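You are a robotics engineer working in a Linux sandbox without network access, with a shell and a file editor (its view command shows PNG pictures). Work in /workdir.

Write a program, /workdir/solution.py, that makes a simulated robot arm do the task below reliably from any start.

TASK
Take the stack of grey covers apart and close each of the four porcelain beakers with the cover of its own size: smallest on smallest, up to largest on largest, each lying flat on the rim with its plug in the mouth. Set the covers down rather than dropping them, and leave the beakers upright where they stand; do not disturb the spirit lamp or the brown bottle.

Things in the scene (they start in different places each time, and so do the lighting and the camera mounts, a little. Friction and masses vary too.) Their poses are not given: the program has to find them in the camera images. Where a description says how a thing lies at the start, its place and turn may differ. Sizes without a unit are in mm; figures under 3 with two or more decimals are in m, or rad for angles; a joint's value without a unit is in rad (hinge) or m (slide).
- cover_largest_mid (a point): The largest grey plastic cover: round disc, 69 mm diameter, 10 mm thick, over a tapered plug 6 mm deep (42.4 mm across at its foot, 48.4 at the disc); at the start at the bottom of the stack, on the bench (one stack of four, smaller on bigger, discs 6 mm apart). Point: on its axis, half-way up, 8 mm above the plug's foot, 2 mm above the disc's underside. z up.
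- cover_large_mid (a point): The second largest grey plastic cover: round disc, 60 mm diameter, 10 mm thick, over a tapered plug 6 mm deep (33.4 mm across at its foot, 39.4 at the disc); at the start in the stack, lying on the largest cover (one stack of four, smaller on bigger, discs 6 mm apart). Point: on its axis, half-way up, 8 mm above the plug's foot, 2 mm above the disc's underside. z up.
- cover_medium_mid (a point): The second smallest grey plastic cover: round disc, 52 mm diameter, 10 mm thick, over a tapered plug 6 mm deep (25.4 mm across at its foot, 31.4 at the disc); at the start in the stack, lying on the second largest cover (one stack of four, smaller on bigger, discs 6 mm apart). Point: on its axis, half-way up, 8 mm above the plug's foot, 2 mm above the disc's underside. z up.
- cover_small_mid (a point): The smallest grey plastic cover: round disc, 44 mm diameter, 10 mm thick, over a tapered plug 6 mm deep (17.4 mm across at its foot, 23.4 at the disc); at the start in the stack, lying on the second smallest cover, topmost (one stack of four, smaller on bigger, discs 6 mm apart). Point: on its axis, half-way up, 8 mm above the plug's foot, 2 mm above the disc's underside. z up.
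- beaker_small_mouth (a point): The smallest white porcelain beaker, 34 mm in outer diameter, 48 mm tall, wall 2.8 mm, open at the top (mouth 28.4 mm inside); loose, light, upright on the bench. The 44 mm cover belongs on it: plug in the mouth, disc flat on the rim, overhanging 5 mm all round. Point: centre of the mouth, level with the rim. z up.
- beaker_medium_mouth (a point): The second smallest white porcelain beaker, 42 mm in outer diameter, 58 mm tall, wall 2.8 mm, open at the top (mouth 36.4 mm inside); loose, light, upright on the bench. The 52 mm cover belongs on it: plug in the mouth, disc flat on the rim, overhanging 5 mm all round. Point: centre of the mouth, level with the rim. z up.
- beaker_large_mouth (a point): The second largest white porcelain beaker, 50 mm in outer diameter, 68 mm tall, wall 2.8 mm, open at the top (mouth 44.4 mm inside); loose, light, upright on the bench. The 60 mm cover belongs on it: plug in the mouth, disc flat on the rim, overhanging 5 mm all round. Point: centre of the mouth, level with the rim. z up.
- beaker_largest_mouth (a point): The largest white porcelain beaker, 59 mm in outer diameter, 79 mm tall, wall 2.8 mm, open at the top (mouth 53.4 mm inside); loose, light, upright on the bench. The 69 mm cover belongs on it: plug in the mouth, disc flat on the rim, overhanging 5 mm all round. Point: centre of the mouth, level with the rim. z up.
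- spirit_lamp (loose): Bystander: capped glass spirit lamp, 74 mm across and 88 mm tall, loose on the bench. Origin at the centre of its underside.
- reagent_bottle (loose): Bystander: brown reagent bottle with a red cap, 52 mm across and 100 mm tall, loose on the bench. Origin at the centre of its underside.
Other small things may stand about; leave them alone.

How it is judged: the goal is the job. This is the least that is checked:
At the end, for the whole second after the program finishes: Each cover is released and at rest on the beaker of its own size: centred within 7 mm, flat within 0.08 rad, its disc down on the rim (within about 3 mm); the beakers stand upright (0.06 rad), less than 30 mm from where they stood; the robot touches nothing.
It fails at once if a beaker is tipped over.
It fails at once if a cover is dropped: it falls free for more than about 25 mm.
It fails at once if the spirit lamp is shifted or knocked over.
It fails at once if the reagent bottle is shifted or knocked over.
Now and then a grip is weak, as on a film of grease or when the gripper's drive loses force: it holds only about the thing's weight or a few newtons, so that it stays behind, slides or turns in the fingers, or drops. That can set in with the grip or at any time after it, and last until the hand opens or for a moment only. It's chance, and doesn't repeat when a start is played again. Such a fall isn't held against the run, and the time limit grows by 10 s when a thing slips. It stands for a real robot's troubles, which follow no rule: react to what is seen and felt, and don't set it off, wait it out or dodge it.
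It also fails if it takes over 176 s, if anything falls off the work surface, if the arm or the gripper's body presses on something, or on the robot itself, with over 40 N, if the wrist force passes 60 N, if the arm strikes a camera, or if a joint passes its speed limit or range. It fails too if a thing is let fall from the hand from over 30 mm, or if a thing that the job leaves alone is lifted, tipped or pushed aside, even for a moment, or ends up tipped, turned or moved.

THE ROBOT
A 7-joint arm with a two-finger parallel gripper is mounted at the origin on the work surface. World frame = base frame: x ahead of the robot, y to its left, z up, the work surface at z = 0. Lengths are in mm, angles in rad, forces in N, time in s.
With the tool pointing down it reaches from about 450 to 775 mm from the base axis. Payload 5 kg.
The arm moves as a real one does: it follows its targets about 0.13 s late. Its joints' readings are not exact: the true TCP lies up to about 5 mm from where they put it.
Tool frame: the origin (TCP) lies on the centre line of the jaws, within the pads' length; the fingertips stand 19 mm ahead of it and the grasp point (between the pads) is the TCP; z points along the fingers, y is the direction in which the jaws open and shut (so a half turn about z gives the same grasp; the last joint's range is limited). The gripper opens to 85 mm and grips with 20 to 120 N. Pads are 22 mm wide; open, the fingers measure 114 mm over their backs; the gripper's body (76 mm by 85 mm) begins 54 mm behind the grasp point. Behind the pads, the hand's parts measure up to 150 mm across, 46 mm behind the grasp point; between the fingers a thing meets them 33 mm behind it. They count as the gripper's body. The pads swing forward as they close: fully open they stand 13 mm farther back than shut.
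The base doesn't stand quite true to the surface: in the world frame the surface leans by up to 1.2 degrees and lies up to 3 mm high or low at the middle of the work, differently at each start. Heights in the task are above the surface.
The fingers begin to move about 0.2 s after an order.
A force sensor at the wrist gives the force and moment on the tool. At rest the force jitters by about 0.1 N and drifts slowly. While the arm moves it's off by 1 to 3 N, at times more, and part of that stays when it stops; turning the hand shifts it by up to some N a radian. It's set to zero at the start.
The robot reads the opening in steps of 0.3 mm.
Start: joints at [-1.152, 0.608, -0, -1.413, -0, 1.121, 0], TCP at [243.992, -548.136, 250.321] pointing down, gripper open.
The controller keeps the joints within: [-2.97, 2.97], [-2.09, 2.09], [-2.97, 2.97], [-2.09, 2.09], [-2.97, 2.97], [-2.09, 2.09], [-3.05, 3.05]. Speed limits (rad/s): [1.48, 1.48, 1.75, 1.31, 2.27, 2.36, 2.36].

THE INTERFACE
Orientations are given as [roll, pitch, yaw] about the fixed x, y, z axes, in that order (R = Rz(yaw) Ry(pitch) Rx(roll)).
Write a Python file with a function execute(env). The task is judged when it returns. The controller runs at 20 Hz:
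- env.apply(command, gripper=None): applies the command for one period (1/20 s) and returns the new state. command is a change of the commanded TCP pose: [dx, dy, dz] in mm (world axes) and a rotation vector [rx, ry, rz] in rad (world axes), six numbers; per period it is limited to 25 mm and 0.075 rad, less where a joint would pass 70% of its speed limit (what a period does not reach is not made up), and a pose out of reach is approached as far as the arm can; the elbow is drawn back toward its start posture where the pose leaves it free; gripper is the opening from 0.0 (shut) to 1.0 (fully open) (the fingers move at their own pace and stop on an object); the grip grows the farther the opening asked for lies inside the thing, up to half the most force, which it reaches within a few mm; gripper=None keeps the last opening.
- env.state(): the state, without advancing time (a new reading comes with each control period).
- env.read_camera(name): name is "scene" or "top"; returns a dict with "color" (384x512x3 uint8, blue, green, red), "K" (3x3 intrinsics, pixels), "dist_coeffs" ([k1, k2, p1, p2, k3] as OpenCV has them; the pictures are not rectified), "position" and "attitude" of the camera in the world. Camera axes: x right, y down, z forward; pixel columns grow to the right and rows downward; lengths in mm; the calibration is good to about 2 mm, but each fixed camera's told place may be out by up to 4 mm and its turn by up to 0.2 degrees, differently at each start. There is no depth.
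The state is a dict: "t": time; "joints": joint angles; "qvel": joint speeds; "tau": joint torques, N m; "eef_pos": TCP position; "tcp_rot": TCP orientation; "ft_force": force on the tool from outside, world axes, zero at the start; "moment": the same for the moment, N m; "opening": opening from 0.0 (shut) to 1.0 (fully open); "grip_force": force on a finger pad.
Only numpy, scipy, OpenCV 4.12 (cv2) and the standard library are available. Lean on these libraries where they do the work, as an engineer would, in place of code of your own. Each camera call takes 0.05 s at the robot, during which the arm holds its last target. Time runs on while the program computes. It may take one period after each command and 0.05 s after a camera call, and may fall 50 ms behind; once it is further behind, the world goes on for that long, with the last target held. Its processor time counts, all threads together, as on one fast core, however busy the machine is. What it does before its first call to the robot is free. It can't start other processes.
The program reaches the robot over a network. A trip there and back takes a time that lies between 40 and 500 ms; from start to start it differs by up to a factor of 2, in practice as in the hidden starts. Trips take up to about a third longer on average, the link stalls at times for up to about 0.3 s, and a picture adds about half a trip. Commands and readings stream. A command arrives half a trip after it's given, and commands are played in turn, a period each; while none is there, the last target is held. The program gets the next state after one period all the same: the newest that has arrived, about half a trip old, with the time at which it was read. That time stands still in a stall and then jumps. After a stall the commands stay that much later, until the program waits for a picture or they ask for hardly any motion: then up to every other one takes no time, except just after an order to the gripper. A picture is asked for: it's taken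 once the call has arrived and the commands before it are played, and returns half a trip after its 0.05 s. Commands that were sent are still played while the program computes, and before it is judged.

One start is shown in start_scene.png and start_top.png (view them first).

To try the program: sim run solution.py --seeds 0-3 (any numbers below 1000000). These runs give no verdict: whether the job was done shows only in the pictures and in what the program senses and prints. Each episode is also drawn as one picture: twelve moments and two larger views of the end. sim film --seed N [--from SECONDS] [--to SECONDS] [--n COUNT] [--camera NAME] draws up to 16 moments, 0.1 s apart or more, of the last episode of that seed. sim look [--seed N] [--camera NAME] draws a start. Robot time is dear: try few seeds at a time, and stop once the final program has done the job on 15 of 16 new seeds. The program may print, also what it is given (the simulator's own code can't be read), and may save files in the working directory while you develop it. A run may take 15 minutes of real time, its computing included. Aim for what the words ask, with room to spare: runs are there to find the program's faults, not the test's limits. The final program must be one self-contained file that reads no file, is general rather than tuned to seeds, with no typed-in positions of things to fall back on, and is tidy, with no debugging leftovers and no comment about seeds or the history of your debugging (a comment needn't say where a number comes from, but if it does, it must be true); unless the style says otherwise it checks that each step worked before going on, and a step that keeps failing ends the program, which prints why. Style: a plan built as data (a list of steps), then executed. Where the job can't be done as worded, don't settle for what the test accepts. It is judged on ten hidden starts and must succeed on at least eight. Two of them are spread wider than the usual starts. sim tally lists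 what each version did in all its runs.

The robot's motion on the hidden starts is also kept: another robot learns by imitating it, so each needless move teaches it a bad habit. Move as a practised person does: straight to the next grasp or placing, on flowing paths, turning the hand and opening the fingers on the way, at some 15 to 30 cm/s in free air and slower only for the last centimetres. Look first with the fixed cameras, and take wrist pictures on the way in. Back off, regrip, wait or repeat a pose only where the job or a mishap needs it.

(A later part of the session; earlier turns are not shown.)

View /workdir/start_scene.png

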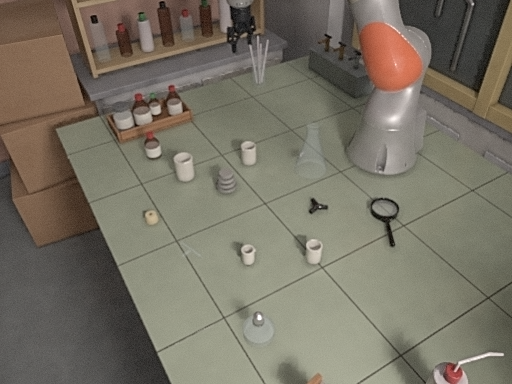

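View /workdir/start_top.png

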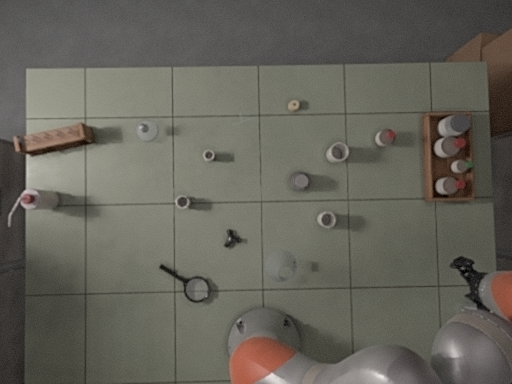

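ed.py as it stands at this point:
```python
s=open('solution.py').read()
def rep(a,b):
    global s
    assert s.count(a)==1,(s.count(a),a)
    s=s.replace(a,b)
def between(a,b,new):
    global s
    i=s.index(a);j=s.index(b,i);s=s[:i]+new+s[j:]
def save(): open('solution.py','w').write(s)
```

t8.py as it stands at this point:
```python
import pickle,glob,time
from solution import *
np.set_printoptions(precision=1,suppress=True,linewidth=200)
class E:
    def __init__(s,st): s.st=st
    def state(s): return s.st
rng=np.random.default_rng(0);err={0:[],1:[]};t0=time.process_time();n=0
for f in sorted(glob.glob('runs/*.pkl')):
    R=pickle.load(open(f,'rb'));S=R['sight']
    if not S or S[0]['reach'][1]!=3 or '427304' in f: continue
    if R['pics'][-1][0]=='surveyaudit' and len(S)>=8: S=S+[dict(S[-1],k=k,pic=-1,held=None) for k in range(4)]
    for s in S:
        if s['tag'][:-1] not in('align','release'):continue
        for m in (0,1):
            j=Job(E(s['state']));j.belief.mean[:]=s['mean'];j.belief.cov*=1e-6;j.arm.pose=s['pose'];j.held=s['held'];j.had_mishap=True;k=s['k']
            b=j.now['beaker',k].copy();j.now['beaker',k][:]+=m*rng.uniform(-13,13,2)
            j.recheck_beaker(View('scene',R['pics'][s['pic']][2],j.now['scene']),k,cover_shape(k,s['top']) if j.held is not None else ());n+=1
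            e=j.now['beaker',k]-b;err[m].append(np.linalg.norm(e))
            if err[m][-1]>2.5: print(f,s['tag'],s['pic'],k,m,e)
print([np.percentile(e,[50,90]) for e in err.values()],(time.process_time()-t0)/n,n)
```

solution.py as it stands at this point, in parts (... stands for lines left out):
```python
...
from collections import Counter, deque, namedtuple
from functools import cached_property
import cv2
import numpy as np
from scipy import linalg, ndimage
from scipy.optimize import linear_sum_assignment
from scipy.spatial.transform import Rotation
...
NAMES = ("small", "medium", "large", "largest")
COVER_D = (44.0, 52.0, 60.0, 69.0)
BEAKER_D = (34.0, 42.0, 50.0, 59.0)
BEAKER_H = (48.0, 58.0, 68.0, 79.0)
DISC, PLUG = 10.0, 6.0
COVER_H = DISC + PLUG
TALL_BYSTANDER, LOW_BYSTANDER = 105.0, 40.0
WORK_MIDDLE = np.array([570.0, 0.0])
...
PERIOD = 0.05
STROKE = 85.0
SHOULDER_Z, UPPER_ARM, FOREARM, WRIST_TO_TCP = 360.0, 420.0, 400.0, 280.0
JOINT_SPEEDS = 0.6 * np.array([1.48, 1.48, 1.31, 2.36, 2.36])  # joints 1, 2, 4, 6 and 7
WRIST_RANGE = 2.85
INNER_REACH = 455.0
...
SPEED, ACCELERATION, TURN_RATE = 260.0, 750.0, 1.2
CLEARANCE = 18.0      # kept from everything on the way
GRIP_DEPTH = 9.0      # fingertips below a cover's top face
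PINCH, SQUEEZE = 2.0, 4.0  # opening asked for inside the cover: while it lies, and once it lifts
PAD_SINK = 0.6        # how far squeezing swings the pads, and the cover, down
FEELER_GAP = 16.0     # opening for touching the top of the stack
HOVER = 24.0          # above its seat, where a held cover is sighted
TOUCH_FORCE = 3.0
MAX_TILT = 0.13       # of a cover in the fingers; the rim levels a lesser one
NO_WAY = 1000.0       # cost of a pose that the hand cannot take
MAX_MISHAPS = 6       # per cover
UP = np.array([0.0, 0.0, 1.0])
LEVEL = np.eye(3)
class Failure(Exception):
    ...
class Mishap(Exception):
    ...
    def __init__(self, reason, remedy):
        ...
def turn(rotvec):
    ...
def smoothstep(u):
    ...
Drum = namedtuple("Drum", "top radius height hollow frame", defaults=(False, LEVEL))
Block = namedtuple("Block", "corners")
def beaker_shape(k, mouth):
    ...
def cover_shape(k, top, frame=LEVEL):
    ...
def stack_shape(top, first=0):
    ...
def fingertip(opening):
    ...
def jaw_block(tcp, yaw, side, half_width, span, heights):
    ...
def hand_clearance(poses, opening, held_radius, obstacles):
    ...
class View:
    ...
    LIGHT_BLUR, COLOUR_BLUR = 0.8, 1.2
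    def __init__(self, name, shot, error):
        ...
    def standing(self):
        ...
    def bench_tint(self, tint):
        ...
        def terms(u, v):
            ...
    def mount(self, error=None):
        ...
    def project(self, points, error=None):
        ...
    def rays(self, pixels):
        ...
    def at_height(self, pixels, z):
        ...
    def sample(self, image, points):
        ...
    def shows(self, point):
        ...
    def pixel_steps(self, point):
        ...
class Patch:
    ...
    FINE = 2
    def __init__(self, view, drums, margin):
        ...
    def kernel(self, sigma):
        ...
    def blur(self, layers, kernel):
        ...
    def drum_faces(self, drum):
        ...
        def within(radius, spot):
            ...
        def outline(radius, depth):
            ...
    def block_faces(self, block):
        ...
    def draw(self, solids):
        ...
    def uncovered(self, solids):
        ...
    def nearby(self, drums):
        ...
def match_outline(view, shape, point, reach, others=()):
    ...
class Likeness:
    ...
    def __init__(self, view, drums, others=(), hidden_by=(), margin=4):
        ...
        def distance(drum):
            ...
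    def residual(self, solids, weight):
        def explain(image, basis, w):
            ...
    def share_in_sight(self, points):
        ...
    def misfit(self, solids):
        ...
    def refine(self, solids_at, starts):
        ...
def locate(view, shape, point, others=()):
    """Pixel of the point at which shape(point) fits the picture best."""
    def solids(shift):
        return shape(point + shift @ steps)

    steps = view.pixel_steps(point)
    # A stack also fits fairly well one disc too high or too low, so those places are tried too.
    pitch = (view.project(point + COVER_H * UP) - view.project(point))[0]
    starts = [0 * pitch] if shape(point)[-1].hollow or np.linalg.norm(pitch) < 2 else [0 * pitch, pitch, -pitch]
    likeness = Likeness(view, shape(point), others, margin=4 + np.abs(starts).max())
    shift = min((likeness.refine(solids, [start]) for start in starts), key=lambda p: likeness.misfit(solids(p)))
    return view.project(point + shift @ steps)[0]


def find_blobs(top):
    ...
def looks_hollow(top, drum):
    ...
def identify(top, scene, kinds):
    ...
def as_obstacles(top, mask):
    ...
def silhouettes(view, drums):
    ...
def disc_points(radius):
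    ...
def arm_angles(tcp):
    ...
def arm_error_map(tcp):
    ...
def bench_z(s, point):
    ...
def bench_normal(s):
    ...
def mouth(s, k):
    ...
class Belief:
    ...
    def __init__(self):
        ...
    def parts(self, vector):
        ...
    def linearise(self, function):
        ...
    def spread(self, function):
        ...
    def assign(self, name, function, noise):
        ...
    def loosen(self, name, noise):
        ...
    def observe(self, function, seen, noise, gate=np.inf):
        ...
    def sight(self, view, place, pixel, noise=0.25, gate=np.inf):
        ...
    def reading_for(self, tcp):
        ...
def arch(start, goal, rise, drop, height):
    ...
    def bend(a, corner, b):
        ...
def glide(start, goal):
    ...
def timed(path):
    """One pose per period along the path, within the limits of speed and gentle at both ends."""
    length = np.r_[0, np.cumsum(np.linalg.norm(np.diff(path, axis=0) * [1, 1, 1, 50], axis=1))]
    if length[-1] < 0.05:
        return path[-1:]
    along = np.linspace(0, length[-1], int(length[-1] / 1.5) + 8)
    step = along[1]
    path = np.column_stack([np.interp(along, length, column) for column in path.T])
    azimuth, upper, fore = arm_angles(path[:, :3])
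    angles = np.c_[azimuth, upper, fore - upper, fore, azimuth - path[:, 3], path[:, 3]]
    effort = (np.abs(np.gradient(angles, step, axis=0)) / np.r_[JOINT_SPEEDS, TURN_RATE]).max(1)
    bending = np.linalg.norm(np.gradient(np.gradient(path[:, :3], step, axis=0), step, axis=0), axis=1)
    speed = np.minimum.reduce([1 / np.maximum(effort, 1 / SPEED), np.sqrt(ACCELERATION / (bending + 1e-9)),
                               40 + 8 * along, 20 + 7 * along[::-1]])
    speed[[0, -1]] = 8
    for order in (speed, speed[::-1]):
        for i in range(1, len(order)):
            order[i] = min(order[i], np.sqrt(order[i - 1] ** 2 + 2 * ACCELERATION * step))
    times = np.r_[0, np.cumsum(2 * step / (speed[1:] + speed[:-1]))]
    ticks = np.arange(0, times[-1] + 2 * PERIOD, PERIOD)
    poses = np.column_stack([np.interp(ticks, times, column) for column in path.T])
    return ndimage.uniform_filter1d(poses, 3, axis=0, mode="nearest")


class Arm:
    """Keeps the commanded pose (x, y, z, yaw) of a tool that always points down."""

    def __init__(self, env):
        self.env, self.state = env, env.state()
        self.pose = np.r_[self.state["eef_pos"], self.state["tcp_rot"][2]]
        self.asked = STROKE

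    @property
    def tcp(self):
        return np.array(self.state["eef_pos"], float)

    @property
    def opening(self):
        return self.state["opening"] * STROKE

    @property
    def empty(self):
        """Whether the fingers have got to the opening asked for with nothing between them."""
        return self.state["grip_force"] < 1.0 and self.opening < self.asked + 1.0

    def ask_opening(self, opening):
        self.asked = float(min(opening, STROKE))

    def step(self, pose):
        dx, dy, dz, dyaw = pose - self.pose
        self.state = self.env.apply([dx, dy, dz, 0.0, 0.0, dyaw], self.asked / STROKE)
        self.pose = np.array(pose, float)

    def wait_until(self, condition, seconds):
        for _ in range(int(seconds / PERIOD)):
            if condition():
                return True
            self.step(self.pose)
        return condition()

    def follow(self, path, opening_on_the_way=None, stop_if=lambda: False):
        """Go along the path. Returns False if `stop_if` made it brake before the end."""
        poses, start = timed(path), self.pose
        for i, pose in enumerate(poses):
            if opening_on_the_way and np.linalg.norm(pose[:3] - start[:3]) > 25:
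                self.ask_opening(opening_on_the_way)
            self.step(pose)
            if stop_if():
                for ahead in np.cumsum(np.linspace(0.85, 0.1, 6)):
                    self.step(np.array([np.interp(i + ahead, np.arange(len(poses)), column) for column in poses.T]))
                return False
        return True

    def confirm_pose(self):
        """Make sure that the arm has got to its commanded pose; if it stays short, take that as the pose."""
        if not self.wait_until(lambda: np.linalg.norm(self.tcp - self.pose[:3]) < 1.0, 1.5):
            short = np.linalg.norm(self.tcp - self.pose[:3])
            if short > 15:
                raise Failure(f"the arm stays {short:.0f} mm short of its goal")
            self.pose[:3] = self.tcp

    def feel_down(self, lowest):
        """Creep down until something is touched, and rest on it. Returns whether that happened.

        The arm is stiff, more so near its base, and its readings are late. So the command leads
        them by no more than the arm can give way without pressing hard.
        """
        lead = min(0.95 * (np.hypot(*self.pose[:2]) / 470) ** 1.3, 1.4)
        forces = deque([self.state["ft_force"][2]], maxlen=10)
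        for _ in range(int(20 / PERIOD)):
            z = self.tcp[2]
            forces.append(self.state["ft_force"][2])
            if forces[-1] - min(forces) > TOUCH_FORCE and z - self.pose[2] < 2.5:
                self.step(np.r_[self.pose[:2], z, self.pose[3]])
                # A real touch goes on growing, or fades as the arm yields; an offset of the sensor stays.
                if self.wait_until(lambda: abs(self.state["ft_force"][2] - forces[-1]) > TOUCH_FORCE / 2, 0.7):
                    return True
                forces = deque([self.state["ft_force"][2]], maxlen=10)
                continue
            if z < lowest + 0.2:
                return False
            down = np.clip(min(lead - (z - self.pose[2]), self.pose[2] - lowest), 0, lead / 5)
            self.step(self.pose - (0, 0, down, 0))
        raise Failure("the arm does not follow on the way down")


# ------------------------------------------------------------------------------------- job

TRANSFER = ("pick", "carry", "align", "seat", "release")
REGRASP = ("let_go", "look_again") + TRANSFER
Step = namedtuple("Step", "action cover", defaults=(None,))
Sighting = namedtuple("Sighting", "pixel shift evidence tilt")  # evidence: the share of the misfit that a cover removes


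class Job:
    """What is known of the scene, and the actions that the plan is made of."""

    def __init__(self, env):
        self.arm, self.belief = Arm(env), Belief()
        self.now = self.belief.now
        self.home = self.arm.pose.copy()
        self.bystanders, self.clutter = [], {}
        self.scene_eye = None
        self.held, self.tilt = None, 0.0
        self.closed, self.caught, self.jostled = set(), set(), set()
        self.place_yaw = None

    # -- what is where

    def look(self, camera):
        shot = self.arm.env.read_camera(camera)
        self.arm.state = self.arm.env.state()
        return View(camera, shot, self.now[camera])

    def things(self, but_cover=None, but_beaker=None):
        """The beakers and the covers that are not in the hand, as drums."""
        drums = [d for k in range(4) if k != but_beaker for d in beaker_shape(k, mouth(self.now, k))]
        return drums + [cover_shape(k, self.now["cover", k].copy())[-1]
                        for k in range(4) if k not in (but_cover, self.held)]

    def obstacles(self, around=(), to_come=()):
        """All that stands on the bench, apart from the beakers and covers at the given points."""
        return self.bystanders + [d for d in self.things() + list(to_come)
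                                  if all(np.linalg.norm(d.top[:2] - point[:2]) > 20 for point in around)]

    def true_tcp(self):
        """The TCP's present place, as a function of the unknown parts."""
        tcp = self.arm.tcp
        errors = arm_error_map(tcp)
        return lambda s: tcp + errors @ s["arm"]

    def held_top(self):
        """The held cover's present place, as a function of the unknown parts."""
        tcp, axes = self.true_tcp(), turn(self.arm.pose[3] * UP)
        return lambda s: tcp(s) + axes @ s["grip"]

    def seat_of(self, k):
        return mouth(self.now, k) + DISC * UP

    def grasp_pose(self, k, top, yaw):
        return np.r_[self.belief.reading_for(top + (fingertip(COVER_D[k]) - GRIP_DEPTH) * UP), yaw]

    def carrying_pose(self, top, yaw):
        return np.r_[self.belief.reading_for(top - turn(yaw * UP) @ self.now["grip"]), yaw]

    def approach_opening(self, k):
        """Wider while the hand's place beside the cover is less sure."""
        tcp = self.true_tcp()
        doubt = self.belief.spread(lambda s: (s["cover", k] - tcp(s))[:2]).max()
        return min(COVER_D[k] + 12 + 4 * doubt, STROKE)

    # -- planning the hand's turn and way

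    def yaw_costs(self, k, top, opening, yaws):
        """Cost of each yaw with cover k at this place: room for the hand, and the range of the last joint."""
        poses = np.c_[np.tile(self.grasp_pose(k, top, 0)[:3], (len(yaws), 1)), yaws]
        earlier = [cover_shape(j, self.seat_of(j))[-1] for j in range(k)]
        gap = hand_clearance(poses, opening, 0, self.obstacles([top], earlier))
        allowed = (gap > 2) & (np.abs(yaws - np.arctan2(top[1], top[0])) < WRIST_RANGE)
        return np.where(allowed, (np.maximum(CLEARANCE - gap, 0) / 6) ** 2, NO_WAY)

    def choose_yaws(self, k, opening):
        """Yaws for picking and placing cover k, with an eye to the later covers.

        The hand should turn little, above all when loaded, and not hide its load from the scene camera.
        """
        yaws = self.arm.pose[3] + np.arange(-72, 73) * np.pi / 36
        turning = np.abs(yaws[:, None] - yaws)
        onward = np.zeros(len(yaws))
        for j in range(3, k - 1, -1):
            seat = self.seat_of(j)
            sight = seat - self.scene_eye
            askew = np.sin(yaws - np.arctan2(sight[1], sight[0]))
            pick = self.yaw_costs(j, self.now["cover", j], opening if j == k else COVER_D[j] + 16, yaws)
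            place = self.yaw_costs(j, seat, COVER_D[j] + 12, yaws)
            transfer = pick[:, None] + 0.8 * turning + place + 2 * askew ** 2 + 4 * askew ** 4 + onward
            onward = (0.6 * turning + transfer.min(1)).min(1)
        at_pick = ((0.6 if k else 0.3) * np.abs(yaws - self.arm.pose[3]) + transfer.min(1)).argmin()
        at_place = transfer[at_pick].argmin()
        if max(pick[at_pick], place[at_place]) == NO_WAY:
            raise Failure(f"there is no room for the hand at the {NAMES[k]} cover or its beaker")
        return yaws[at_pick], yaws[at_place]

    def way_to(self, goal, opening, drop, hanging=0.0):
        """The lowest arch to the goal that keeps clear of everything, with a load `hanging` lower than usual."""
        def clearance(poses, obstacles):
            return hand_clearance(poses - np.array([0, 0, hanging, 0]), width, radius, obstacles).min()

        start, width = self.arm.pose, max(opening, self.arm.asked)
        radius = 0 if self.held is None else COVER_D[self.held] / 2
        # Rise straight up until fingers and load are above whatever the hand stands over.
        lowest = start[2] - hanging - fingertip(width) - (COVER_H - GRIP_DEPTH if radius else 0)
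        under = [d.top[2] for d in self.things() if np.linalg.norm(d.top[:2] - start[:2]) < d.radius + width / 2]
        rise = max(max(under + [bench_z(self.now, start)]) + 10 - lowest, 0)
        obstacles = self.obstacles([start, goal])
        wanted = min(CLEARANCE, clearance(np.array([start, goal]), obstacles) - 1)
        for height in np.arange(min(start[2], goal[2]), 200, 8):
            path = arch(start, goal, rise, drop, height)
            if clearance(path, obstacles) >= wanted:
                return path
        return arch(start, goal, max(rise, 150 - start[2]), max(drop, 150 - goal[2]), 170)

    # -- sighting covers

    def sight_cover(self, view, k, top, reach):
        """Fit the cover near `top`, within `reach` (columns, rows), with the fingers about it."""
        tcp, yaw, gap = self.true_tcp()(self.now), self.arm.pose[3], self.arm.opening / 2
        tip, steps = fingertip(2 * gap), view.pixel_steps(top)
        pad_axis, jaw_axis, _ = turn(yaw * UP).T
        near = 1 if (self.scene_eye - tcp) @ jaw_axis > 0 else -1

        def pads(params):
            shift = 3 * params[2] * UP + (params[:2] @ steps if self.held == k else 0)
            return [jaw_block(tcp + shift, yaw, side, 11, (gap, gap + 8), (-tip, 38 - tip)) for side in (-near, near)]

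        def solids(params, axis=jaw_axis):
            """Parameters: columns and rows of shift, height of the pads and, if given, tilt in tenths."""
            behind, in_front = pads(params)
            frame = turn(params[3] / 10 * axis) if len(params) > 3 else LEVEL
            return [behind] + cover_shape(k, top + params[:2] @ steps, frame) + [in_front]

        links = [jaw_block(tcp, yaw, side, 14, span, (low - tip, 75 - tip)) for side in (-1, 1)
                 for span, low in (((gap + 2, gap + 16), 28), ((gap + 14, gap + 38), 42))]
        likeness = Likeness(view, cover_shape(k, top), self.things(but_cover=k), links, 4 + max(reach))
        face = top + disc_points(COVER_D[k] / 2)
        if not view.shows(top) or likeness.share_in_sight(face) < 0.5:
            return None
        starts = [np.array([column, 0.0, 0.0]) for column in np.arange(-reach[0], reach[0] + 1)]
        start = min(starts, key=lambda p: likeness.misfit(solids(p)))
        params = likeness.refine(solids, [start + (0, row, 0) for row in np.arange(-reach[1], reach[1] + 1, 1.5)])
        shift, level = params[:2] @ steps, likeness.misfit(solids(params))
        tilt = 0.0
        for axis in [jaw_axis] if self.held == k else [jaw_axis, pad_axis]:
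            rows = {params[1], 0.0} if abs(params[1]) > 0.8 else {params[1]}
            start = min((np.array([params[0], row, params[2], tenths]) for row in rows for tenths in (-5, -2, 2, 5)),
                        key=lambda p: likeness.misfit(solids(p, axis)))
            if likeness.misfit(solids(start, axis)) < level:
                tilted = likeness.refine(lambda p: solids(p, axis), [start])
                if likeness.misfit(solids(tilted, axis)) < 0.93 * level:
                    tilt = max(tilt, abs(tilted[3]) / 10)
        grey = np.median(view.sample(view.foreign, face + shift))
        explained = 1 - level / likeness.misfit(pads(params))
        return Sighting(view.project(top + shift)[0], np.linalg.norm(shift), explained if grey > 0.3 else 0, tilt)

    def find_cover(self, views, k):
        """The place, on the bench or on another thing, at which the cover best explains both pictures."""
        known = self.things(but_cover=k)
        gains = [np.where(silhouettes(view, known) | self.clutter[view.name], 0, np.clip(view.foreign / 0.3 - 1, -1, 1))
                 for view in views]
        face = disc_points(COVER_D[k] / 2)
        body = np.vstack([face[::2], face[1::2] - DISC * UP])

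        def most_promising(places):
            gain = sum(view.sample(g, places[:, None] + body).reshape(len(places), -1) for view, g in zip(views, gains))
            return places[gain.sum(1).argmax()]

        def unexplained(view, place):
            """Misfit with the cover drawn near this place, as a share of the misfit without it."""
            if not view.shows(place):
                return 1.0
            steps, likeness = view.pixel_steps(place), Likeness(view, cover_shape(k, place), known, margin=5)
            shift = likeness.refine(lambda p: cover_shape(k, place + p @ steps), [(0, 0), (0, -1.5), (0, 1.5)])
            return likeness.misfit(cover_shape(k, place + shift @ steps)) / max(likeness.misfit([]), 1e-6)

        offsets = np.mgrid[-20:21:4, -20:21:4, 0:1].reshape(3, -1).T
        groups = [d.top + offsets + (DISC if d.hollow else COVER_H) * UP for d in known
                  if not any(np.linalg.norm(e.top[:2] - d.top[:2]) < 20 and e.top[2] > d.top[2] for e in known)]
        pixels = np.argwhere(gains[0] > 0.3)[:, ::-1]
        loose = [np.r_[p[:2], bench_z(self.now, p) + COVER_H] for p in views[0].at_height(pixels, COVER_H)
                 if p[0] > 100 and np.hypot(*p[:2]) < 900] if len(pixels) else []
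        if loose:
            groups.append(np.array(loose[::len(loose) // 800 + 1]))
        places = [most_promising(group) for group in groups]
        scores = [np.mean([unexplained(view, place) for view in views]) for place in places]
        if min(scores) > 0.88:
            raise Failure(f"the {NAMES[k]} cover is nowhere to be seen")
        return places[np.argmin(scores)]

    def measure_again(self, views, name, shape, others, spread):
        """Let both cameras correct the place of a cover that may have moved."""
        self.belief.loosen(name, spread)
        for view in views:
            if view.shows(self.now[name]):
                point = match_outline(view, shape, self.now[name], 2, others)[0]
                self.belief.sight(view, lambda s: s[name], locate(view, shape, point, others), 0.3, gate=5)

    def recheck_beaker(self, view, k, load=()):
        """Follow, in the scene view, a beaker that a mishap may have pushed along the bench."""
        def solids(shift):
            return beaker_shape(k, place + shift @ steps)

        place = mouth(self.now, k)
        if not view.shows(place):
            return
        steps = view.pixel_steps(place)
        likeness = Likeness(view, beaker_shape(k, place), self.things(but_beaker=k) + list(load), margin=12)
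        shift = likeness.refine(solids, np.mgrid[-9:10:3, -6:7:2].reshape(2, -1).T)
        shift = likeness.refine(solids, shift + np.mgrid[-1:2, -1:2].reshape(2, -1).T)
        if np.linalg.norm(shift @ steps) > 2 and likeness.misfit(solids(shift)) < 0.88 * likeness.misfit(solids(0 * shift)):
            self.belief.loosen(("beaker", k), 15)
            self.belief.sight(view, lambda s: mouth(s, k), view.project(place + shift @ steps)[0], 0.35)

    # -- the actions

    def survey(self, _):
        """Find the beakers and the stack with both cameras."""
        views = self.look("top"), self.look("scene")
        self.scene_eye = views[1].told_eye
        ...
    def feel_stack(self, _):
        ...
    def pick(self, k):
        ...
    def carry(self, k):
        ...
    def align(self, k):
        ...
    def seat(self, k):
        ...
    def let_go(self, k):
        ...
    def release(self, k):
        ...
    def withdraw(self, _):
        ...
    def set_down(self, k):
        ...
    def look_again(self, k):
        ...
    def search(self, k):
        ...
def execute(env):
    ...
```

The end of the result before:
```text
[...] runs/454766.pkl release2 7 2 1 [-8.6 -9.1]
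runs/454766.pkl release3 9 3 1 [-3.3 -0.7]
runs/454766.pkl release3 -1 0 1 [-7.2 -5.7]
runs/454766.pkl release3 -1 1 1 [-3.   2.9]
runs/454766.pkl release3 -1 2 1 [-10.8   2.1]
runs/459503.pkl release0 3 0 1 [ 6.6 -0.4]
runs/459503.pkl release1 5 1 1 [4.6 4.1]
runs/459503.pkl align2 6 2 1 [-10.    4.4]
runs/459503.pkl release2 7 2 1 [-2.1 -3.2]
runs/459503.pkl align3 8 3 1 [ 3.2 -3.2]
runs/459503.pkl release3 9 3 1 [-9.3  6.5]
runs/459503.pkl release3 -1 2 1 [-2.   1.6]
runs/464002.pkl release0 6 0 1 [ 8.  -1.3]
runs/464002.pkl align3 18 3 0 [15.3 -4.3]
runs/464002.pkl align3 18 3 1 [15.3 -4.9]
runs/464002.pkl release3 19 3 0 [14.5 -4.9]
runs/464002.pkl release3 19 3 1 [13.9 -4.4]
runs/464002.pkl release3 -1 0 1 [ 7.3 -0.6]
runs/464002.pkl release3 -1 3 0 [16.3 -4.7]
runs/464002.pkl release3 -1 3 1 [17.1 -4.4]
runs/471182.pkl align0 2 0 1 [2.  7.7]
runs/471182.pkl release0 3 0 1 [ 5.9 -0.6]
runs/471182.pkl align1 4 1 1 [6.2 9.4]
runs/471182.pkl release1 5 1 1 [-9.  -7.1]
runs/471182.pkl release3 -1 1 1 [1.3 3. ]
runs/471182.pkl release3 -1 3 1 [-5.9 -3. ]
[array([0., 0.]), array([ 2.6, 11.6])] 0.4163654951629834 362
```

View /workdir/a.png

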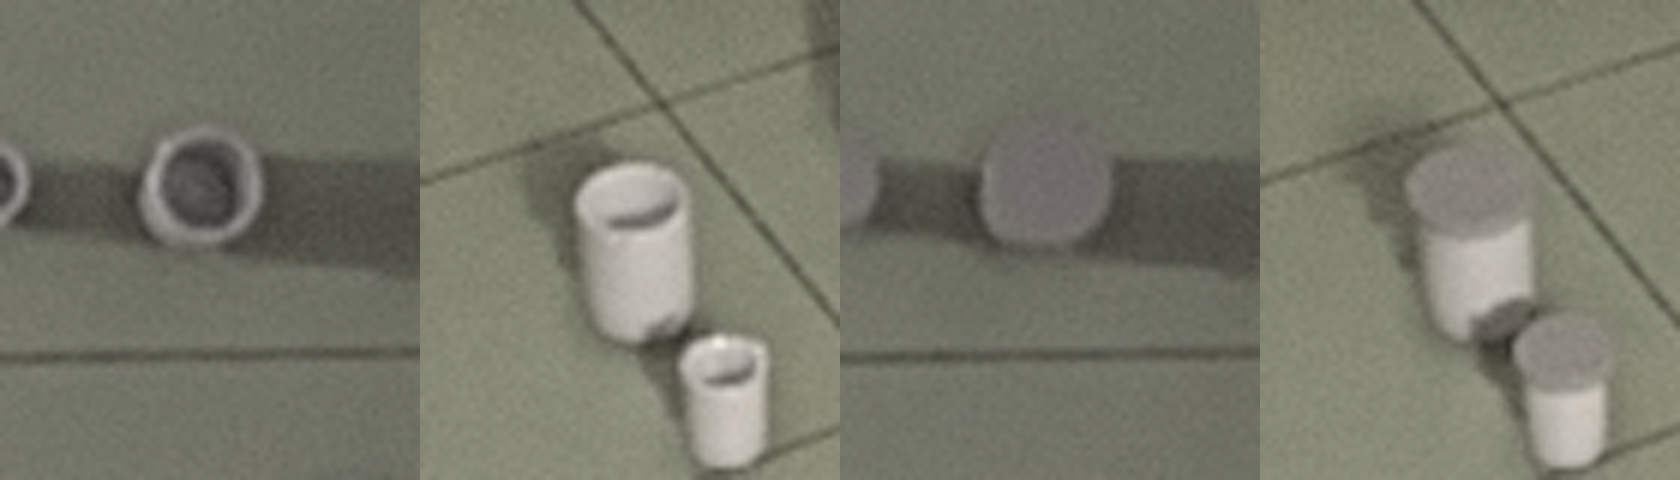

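```bash
cd /workdir; python3 - <<'E'
from ed import *
between("        def solids(shift):\n            return beaker_shape","    # -- the actions",'''        starts = np.mgrid[-9:10:3, -6:7:2].reshape(2, -1).T
        for _ in range(2):
            place = mouth(self.now, k)
            if not view.shows(place):
                return
            steps = view.pixel_steps(place)
            likeness = Likeness(view, beaker_shape(k, place), self.things(but_beaker=k) + list(load), margin=12)
            shift = likeness.refine(lambda p: beaker_shape(k, place + p @ steps), starts) @ steps
            if np.linalg.norm(shift) < 2:
                return
            self.belief.loosen(("beaker", k), 15)
            self.belief.sight(view, lambda s: mouth(s, k), view.project(place + shift)[0], 0.35)

''')
save()
E
cat > plot.py <<'E'
import pickle,numpy as np,cv2,sys
im=np.full((900,1800,3),255,'uint8')
for n,f in enumerate(sys.argv[1:]):
    L=[l for l in pickle.load(open(f'runs/{f}.pkl','rb'))['log'] if l[0]!='surveyaudit']
    t=np.array([l[3]['t'] for l in L]);p=np.array([l[3]['eef_pos'] for l in L]);o=np.array([l[3]['opening']*85 for l in L])
    k=np.r_[True,np.diff(t)>0];t,p,o=t[k],p[k],o[k];v=np.linalg.norm(np.gradient(p,t,axis=0),axis=1);y0=300*(n+1)-10
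    for y,c in((v,(0,0,255)),(p[:,2],(255,0,0)),(o,(0,150,0))): cv2.polylines(im,[np.c_[t*38,y0-y*.9].astype('int32')],False,c)
    for s in range(0,48,2): cv2.putText(im,str(s),(s*38,y0+9),0,.35,(0,0,0))
cv2.imwrite('a.png',im)
E
python3 plot.py 401089 429440 459503; sed -n '/^TRANSFER/,$p' solution.py
```

View /workdir/a.png

```text
TRANSFER = ("pick", "carry", "align", "seat", "release")
REGRASP = ("let_go", "look_again") + TRANSFER
Step = namedtuple("Step", "action cover", defaults=(None,))
Sighting = namedtuple("Sighting", "pixel shift evidence tilt")  # evidence: the share of the misfit that a cover removes


class Job:
    """What is known of the scene, and the actions that the plan is made of."""

    def __init__(self, env):
        self.arm, self.belief = Arm(env), Belief()
        self.now = self.belief.now
        self.home = self.arm.pose.copy()
        self.bystanders, self.clutter = [], {}
        self.scene_eye = None
        self.held, self.tilt = None, 0.0
        self.closed, self.caught, self.jostled = set(), set(), set()
        self.place_yaw = None

    # -- what is where

    def look(self, camera):
        shot = self.arm.env.read_camera(camera)
        self.arm.state = self.arm.env.state()
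        return View(camera, shot, self.now[camera])

    def things(self, but_cover=None, but_beaker=None):
        """The beakers and the covers that are not in the hand, as drums."""
        drums = [d for k in range(4) if k != but_beaker for d in beaker_shape(k, mouth(self.now, k))]
        return drums + [cover_shape(k, self.now["cover", k].copy())[-1]
                        for k in range(4) if k not in (but_cover, self.held)]

    def obstacles(self, around=(), to_come=()):
        """All that stands on the bench, apart from the beakers and covers at the given points."""
        return self.bystanders + [d for d in self.things() + list(to_come)
                                  if all(np.linalg.norm(d.top[:2] - point[:2]) > 20 for point in around)]

    def true_tcp(self):
        """The TCP's present place, as a function of the unknown parts."""
        tcp = self.arm.tcp
        errors = arm_error_map(tcp)
        return lambda s: tcp + errors @ s["arm"]

    def held_top(self):
        """The held cover's present place, as a function of the unknown parts."""
        tcp, axes = self.true_tcp(), turn(self.arm.pose[3] * UP)
        return lambda s: tcp(s) + axes @ s["grip"]

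    def seat_of(self, k):
        return mouth(self.now, k) + DISC * UP

    def grasp_pose(self, k, top, yaw):
        return np.r_[self.belief.reading_for(top + (fingertip(COVER_D[k]) - GRIP_DEPTH) * UP), yaw]

    def carrying_pose(self, top, yaw):
        return np.r_[self.belief.reading_for(top - turn(yaw * UP) @ self.now["grip"]), yaw]

    def approach_opening(self, k):
        """Wider while the hand's place beside the cover is less sure."""
        tcp = self.true_tcp()
        doubt = self.belief.spread(lambda s: (s["cover", k] - tcp(s))[:2]).max()
        return min(COVER_D[k] + 12 + 4 * doubt, STROKE)

    # -- planning the hand's turn and way

    def yaw_costs(self, k, top, opening, yaws):
        """Cost of each yaw with cover k at this place: room for the hand, and the range of the last joint."""
        poses = np.c_[np.tile(self.grasp_pose(k, top, 0)[:3], (len(yaws), 1)), yaws]
        earlier = [cover_shape(j, self.seat_of(j))[-1] for j in range(k)]
        gap = hand_clearance(poses, opening, 0, self.obstacles([top], earlier))
        allowed = (gap > 2) & (np.abs(yaws - np.arctan2(top[1], top[0])) < WRIST_RANGE)
        return np.where(allowed, (np.maximum(CLEARANCE - gap, 0) / 6) ** 2, NO_WAY)

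    def choose_yaws(self, k, opening):
        """Yaws for picking and placing cover k, with an eye to the later covers.

        The hand should turn little, above all when loaded, and not hide its load from the scene camera.
        """
        yaws = self.arm.pose[3] + np.arange(-72, 73) * np.pi / 36
        turning = np.abs(yaws[:, None] - yaws)
        onward = np.zeros(len(yaws))
        for j in range(3, k - 1, -1):
            seat = self.seat_of(j)
            sight = seat - self.scene_eye
            askew = np.sin(yaws - np.arctan2(sight[1], sight[0]))
            pick = self.yaw_costs(j, self.now["cover", j], opening if j == k else COVER_D[j] + 16, yaws)
            place = self.yaw_costs(j, seat, COVER_D[j] + 12, yaws)
            transfer = pick[:, None] + 0.8 * turning + place + 2 * askew ** 2 + 4 * askew ** 4 + onward
            onward = (0.6 * turning + transfer.min(1)).min(1)
        at_pick = ((0.6 if k else 0.3) * np.abs(yaws - self.arm.pose[3]) + transfer.min(1)).argmin()
        at_place = transfer[at_pick].argmin()
        if max(pick[at_pick], place[at_place]) == NO_WAY:
            raise Failure(f"there is no room for the hand at the {NAMES[k]} cover or its beaker")
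        return yaws[at_pick], yaws[at_place]

    def way_to(self, goal, opening, drop, hanging=0.0):
        """The lowest arch to the goal that keeps clear of everything, with a load `hanging` lower than usual."""
        def clearance(poses, obstacles):
            return hand_clearance(poses - np.array([0, 0, hanging, 0]), width, radius, obstacles).min()

        start, width = self.arm.pose, max(opening, self.arm.asked)
        radius = 0 if self.held is None else COVER_D[self.held] / 2
        # Rise straight up until fingers and load are above whatever the hand stands over.
        lowest = start[2] - hanging - fingertip(width) - (COVER_H - GRIP_DEPTH if radius else 0)
        under = [d.top[2] for d in self.things() if np.linalg.norm(d.top[:2] - start[:2]) < d.radius + width / 2]
        rise = max(max(under + [bench_z(self.now, start)]) + 10 - lowest, 0)
        obstacles = self.obstacles([start, goal])
        wanted = min(CLEARANCE, clearance(np.array([start, goal]), obstacles) - 1)
        for height in np.arange(min(start[2], goal[2]), 200, 8):
            path = arch(start, goal, rise, drop, height)
            if clearance(path, obstacles) >= wanted:
                return path
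        return arch(start, goal, max(rise, 150 - start[2]), max(drop, 150 - goal[2]), 170)

    # -- sighting covers

    def sight_cover(self, view, k, top, reach):
        """Fit the cover near `top`, within `reach` (columns, rows), with the fingers about it."""
        tcp, yaw, gap = self.true_tcp()(self.now), self.arm.pose[3], self.arm.opening / 2
        tip, steps = fingertip(2 * gap), view.pixel_steps(top)
        pad_axis, jaw_axis, _ = turn(yaw * UP).T
        near = 1 if (self.scene_eye - tcp) @ jaw_axis > 0 else -1

        def pads(params):
            shift = 3 * params[2] * UP + (params[:2] @ steps if self.held == k else 0)
            return [jaw_block(tcp + shift, yaw, side, 11, (gap, gap + 8), (-tip, 38 - tip)) for side in (-near, near)]

        def solids(params, axis=jaw_axis):
            """Parameters: columns and rows of shift, height of the pads and, if given, tilt in tenths."""
            behind, in_front = pads(params)
            frame = turn(params[3] / 10 * axis) if len(params) > 3 else LEVEL
            return [behind] + cover_shape(k, top + params[:2] @ steps, frame) + [in_front]

        links = [jaw_block(tcp, yaw, side, 14, span, (low - tip, 75 - tip)) for side in (-1, 1)
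                 for span, low in (((gap + 2, gap + 16), 28), ((gap + 14, gap + 38), 42))]
        likeness = Likeness(view, cover_shape(k, top), self.things(but_cover=k), links, 4 + max(reach))
        face = top + disc_points(COVER_D[k] / 2)
        if not view.shows(top) or likeness.share_in_sight(face) < 0.5:
            return None
        starts = [np.array([column, 0.0, 0.0]) for column in np.arange(-reach[0], reach[0] + 1)]
        start = min(starts, key=lambda p: likeness.misfit(solids(p)))
        params = likeness.refine(solids, [start + (0, row, 0) for row in np.arange(-reach[1], reach[1] + 1, 1.5)])
        shift, level = params[:2] @ steps, likeness.misfit(solids(params))
        tilt = 0.0
        for axis in [jaw_axis] if self.held == k else [jaw_axis, pad_axis]:
            rows = {params[1], 0.0} if abs(params[1]) > 0.8 else {params[1]}
            start = min((np.array([params[0], row, params[2], tenths]) for row in rows for tenths in (-5, -2, 2, 5)),
                        key=lambda p: likeness.misfit(solids(p, axis)))
            if likeness.misfit(solids(start, axis)) < level:
                tilted = likeness.refine(lambda p: solids(p, axis), [start])
                if likeness.misfit(solids(tilted, axis)) < 0.93 * level:
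                    tilt = max(tilt, abs(tilted[3]) / 10)
        grey = np.median(view.sample(view.foreign, face + shift))
        explained = 1 - level / likeness.misfit(pads(params))
        return Sighting(view.project(top + shift)[0], np.linalg.norm(shift), explained if grey > 0.3 else 0, tilt)

    def find_cover(self, views, k):
        """The place, on the bench or on another thing, at which the cover best explains both pictures."""
        known = self.things(but_cover=k)
        gains = [np.where(silhouettes(view, known) | self.clutter[view.name], 0, np.clip(view.foreign / 0.3 - 1, -1, 1))
                 for view in views]
        face = disc_points(COVER_D[k] / 2)
        body = np.vstack([face[::2], face[1::2] - DISC * UP])

        def most_promising(places):
            gain = sum(view.sample(g, places[:, None] + body).reshape(len(places), -1) for view, g in zip(views, gains))
            return places[gain.sum(1).argmax()]

        def unexplained(view, place):
            """Misfit with the cover drawn near this place, as a share of the misfit without it."""
            if not view.shows(place):
                return 1.0
            steps, likeness = view.pixel_steps(place), Likeness(view, cover_shape(k, place), known, margin=5)
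            shift = likeness.refine(lambda p: cover_shape(k, place + p @ steps), [(0, 0), (0, -1.5), (0, 1.5)])
            return likeness.misfit(cover_shape(k, place + shift @ steps)) / max(likeness.misfit([]), 1e-6)

        offsets = np.mgrid[-20:21:4, -20:21:4, 0:1].reshape(3, -1).T
        groups = [d.top + offsets + (DISC if d.hollow else COVER_H) * UP for d in known
                  if not any(np.linalg.norm(e.top[:2] - d.top[:2]) < 20 and e.top[2] > d.top[2] for e in known)]
        pixels = np.argwhere(gains[0] > 0.3)[:, ::-1]
        loose = [np.r_[p[:2], bench_z(self.now, p) + COVER_H] for p in views[0].at_height(pixels, COVER_H)
                 if p[0] > 100 and np.hypot(*p[:2]) < 900] if len(pixels) else []
        if loose:
            groups.append(np.array(loose[::len(loose) // 800 + 1]))
        places = [most_promising(group) for group in groups]
        scores = [np.mean([unexplained(view, place) for view in views]) for place in places]
        if min(scores) > 0.88:
            raise Failure(f"the {NAMES[k]} cover is nowhere to be seen")
        return places[np.argmin(scores)]

    def measure_again(self, views, name, shape, others, spread):
        """Let both cameras correct the place of a cover that may have moved."""
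        self.belief.loosen(name, spread)
        for view in views:
            if view.shows(self.now[name]):
                point = match_outline(view, shape, self.now[name], 2, others)[0]
                self.belief.sight(view, lambda s: s[name], locate(view, shape, point, others), 0.3, gate=5)

    def recheck_beaker(self, view, k, load=()):
        """Follow, in the scene view, a beaker that a mishap may have pushed along the bench."""
        starts = np.mgrid[-9:10:3, -6:7:2].reshape(2, -1).T
        for _ in range(2):
            place = mouth(self.now, k)
            if not view.shows(place):
                return
            steps = view.pixel_steps(place)
            likeness = Likeness(view, beaker_shape(k, place), self.things(but_beaker=k) + list(load), margin=12)
            shift = likeness.refine(lambda p: beaker_shape(k, place + p @ steps), starts) @ steps
            if np.linalg.norm(shift) < 2:
                return
            self.belief.loosen(("beaker", k), 15)
            self.belief.sight(view, lambda s: mouth(s, k), view.project(place + shift)[0], 0.35)

    # -- the actions

    def survey(self, _):
        """Find the beakers and the stack with both cameras."""
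        views = self.look("top"), self.look("scene")
        self.scene_eye = views[1].told_eye
        kinds = [(f"{NAMES[k]} beaker", lambda p, k=k: beaker_shape(k, p), BEAKER_H[k], BEAKER_H[k] / 2)
                 for k in range(4)] + [("stack of covers", stack_shape, 4 * COVER_H, 20)]
        places = identify(*views, kinds)
        sightings = []
        for v, view in enumerate(views):
            shapes = [kind[1](place[v]) for kind, place in zip(kinds, places)]
            self.clutter[view.name] = view.standing & ~silhouettes(view, sum(shapes, []))
            sightings += [(view, i, locate(view, kinds[i][1], places[i][v], sum(shapes[:i] + shapes[i + 1:], [])))
                          for i in range(5) if view.shows(places[i][v])]
        self.bystanders = as_obstacles(views[0], self.clutter["top"])
        for k in range(4):
            self.belief.assign(("beaker", k), lambda s: places[k][0][:2], 30)
        self.belief.assign(("cover", 0), lambda s: places[4][0], 30)
        self.belief.observe(lambda s: s["cover", 0][2] - bench_z(s, s["cover", 0]), 4 * COVER_H, 0.3)
        for view, i, pixel in sightings:
            self.belief.sight(view, lambda s: mouth(s, i) if i < 4 else s["cover", 0], pixel, gate=5)
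        for k in range(1, 4):
            self.belief.assign(("cover", k), lambda s: s["cover", k - 1] - COVER_H * bench_normal(s), (0.5, 0.5, 0.1))

    def feel_stack(self, _):
        """Touch the top of the stack: its height is less sure than a disc is thick."""
        opening = self.approach_opening(0)
        yaw = self.choose_yaws(0, opening)[0]
        touch = np.r_[self.belief.reading_for(self.now["cover", 0] + fingertip(FEELER_GAP) * UP), yaw]
        errors = arm_error_map(touch[:3])
        doubt = self.belief.spread(lambda s: (s["cover", 0] - errors @ s["arm"])[2])[0]
        self.arm.follow(self.way_to(touch + (0, 0, 3 * doubt, 0), FEELER_GAP, 15), FEELER_GAP)
        if not self.arm.feel_down(touch[2] - 14):
            raise Failure("the fingers find no stack where the cameras see it")
        tcp, tip = self.true_tcp(), fingertip(self.arm.opening)
        self.belief.observe(lambda s: tcp(s)[2] - s["cover", 0][2], tip, 0.3)
        self.arm.ask_opening(opening)
        self.arm.step(self.arm.pose + (0, 0, 0.6, 0))
        if not self.arm.wait_until(lambda: self.arm.opening > COVER_D[0], 2.5):
            raise Failure("the gripper does not open")

    def pick(self, k):
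        arm, opening = self.arm, self.approach_opening(k)
        yaw, self.place_yaw = self.choose_yaws(k, opening)
        goal = self.grasp_pose(k, self.now["cover", k], yaw)
        shift = np.linalg.norm(goal[:2] - arm.pose[:2])
        if abs(yaw - arm.pose[3]) < 0.2 and shift < (arm.asked - COVER_D[k]) / 2 - 2:
            arm.follow(glide(arm.pose, goal))
        else:
            arm.follow(self.way_to(goal, opening, GRIP_DEPTH + 8), opening)
        arm.ask_opening(COVER_D[k] - PINCH)
        gripped = (arm.wait_until(lambda: arm.opening < COVER_D[k] + 1, 1.8)
                   and arm.wait_until(lambda: arm.state["grip_force"] > 8, 0.5))
        arm.confirm_pose()
        if not gripped:
            raise Mishap("the fingers have no proper hold of it", REGRASP)
        tcp, axes = self.true_tcp(), turn(arm.pose[3] * UP)
        self.belief.assign("grip", lambda s: (s["cover", k] - tcp(s) - PAD_SINK * UP) @ axes * (1, 0, 1), (0.4, 0.3, 0.4))
        self.belief.assign(("cover", k), self.held_top(), 0.5)
        self.held = k
        arm.ask_opening(COVER_D[k] - SQUEEZE)

    def carry(self, k):
        goal = self.carrying_pose(self.seat_of(k) + HOVER * UP, self.place_yaw)
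        if not self.arm.follow(self.way_to(goal, COVER_D[k], 4), stop_if=lambda: self.arm.empty):
            raise Mishap("it has slipped from the fingers", REGRASP)

    def align(self, k):
        """See how the cover hangs over its beaker."""
        view = self.look("scene")
        self.arm.confirm_pose()
        if self.arm.empty:
            raise Mishap("it has slipped from the fingers", ("release",))
        place = self.held_top()
        if k in self.jostled:
            self.recheck_beaker(view, k, cover_shape(k, place(self.now)))
        doubt = self.belief.spread(lambda s: view.project(place(s), s["scene"])[0])[0]
        seen = self.sight_cover(view, k, place(self.now), (int(np.clip(3 * doubt, 1, 4)), 3))
        if seen is None:
            return
        present = seen.evidence > 0.15
        if not present and self.arm.state["grip_force"] < 8:
            raise Mishap("it is no longer in the fingers", REGRASP)
        if not present or seen.tilt > MAX_TILT:
            self.tilt = min(seen.tilt + 0.15, 1.5) if present else 1.5
            raise Mishap("it has turned in the fingers", ("set_down",) + REGRASP)
        if not self.belief.sight(view, place, seen.pixel, 0.3, gate=4.5):
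            self.belief.loosen("grip", (2, 0.5, 4))
            self.belief.sight(view, place, seen.pixel, 0.3)

    def seat(self, k):
        """Lower the plug into the mouth until the disc is felt on the rim."""
        arm, place = self.arm, self.held_top()
        doubt = self.belief.spread(lambda s: (place(s) - mouth(s, k))[2])[0]
        goal = self.carrying_pose(self.seat_of(k), arm.pose[3])
        arm.follow(glide(arm.pose, goal + (0, 0, max(4.8, 2.5 * doubt), 0)))
        if not arm.feel_down(goal[2] - 2 - 2 * doubt):
            return
        if arm.tcp[2] - goal[2] > 3 + doubt and k not in self.caught:
            self.caught.add(k)
            self.belief.loosen("grip", (2, 1, 2))
            arm.follow(glide(arm.pose, goal + (0, 0, HOVER, 0)))
            raise Mishap("it has caught on the rim", ("align", "seat", "release"))
        place = self.held_top()
        self.belief.observe(lambda s: (place(s) - mouth(s, k))[2], DISC, 0.5, gate=3.5)

    def let_go(self, k):
        self.held = None
        self.arm.ask_opening(COVER_D[k] + 12)
        if not self.arm.wait_until(lambda: self.arm.opening > COVER_D[k] + 3, 2.5):
            raise Failure("the gripper does not open")

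    def release(self, k):
        """Open the fingers and see that the cover lies on its beaker."""
        felt = not self.arm.empty
        self.let_go(k)
        self.belief.assign(("cover", k), lambda s: mouth(s, k) + DISC * UP, 1.5)
        view = self.look("scene")
        if k in self.jostled:
            self.recheck_beaker(view, k)
        seen = self.sight_cover(view, k, self.seat_of(k), (1, 1.5))
        if not (felt if seen is None else seen.evidence > 0.05 and seen.tilt < 0.1 and seen.shift < 3.8):
            raise Mishap("it does not lie flat on the rim", ("search",) + TRANSFER)
        self.closed.add(k)

    def withdraw(self, _):
        if self.arm.pose[2] < self.home[2] - 60:
            self.arm.follow(glide(self.arm.pose, self.arm.pose + (0, 0, 60, 0)))
        self.arm.confirm_pose()

    # -- the remedies

    def set_down(self, k):
        """Put a cover that hangs askew on the nearest free part of the bench."""
        arm, hanging = self.arm, COVER_D[k] / 2 * np.sin(self.tilt)
        spots = np.array([(r * np.cos(a), r * np.sin(a)) for r in range(480, 701, 20) for a in np.arange(-0.6, 0.61, 0.04)])
        room = np.min([np.linalg.norm(spots - d.top[:2], axis=1) - d.radius for d in self.obstacles()], axis=0)
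        spot = min(spots[room >= min(90, room.max())], key=lambda spot: np.linalg.norm(spot - arm.pose[:2]))
        azimuth = np.arctan2(spot[1], spot[0])
        yaw = np.clip(arm.pose[3], azimuth - WRIST_RANGE, azimuth + WRIST_RANGE)
        goal = self.carrying_pose(np.r_[spot, bench_z(self.now, spot) + COVER_H], yaw)
        arm.follow(self.way_to(goal + (0, 0, max(hanging - PLUG, 0) + 5, 0), COVER_D[k], 10, hanging))
        arm.feel_down(goal[2] - 3)
        self.belief.assign(("cover", k), lambda s: np.r_[spot, bench_z(s, spot) + COVER_H], (4, 4, 0.2))

    def look_again(self, k):
        """See whether the cover still lies where it lay."""
        view = self.look("scene")
        top = self.now["cover", k].copy()
        seen = self.sight_cover(view, k, top, (3, 3))
        # On the stack, the next cover down could pass for this one, shifted.
        leeway = 8 if top[2] - bench_z(self.now, top) > 1.5 * COVER_H else 15
        if not (seen and seen.evidence > 0.3 and seen.tilt < MAX_TILT and seen.shift < leeway):
            raise Mishap("it is not where it lay", ("search",) + TRANSFER)
        self.belief.loosen(("cover", k), (4, 4, 0))
        self.belief.sight(view, lambda s: s["cover", k], seen.pixel, 0.3)

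    def search(self, k):
        """Take the arm out of the cameras' way, and find the cover and what it may have nudged."""
        arm = self.arm
        arm.follow(self.way_to(self.home, arm.asked, 0))
        arm.confirm_pose()
        views = self.look("top"), self.look("scene")
        found = self.find_cover(views, k)
        self.belief.assign(("cover", k), lambda s: found, 0)
        self.measure_again(views, ("cover", k), lambda p: cover_shape(k, p), self.things(but_cover=k), 8)
        top = self.now["cover", k]
        for j in set(range(4)) - self.closed:
            self.recheck_beaker(views[1], j)
            if np.linalg.norm(top[:2] - self.now["beaker", j]) < 80:
                self.jostled.add(j)
        if k < 3 and np.linalg.norm(top[:2] - self.now["cover", k + 1][:2]) > COVER_D[k + 1] / 2:
            apart = [d for d in self.things() if np.linalg.norm(d.top[:2] - self.now["cover", 3][:2]) > 20]
            self.measure_again(views, ("cover", k + 1), lambda p: stack_shape(p, k + 1), apart, (2, 2, 0))
        height, off_seat = top[2] - bench_z(self.now, top), top - self.seat_of(k)
        if height < COVER_H - 3.5:
            raise Failure(f"the {NAMES[k]} cover has fallen upside down, and the hand cannot turn it over")
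        if height < COVER_H + 2.5:
            self.belief.observe(lambda s: s["cover", k][2] - bench_z(s, s["cover", k]), COVER_H, 0.3)
        if np.linalg.norm(off_seat[:2]) < 4 and abs(off_seat[2]) < 2:
            self.closed.add(k)


def execute(env):
    job = Job(env)
    plan = [Step("survey"), Step("feel_stack")]
    plan += [Step(action, k) for k in range(4) for action in TRANSFER]
    plan += [Step("withdraw")]
    mishaps = Counter()
    while plan:
        step = plan.pop(0)
        if step.cover in job.closed:
            continue
        try:
            getattr(job, step.action)(step.cover)
        except Mishap as mishap:
            print(f"{step.action}, {NAMES[step.cover]} cover: {mishap}")
            job.jostled.add(step.cover)
            mishaps[step.cover] += 1
            if mishaps[step.cover] > MAX_MISHAPS:
                print("Stopped: this cover keeps going wrong.")
                return
            plan = [Step(action, step.cover) for action in mishap.remedy] + [s for s in plan if s.cover != step.cover]
        except Failure as failure:
            print(f"Stopped at {step.action}: {failure}.")
            return
    print("All four beakers are closed.")
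```

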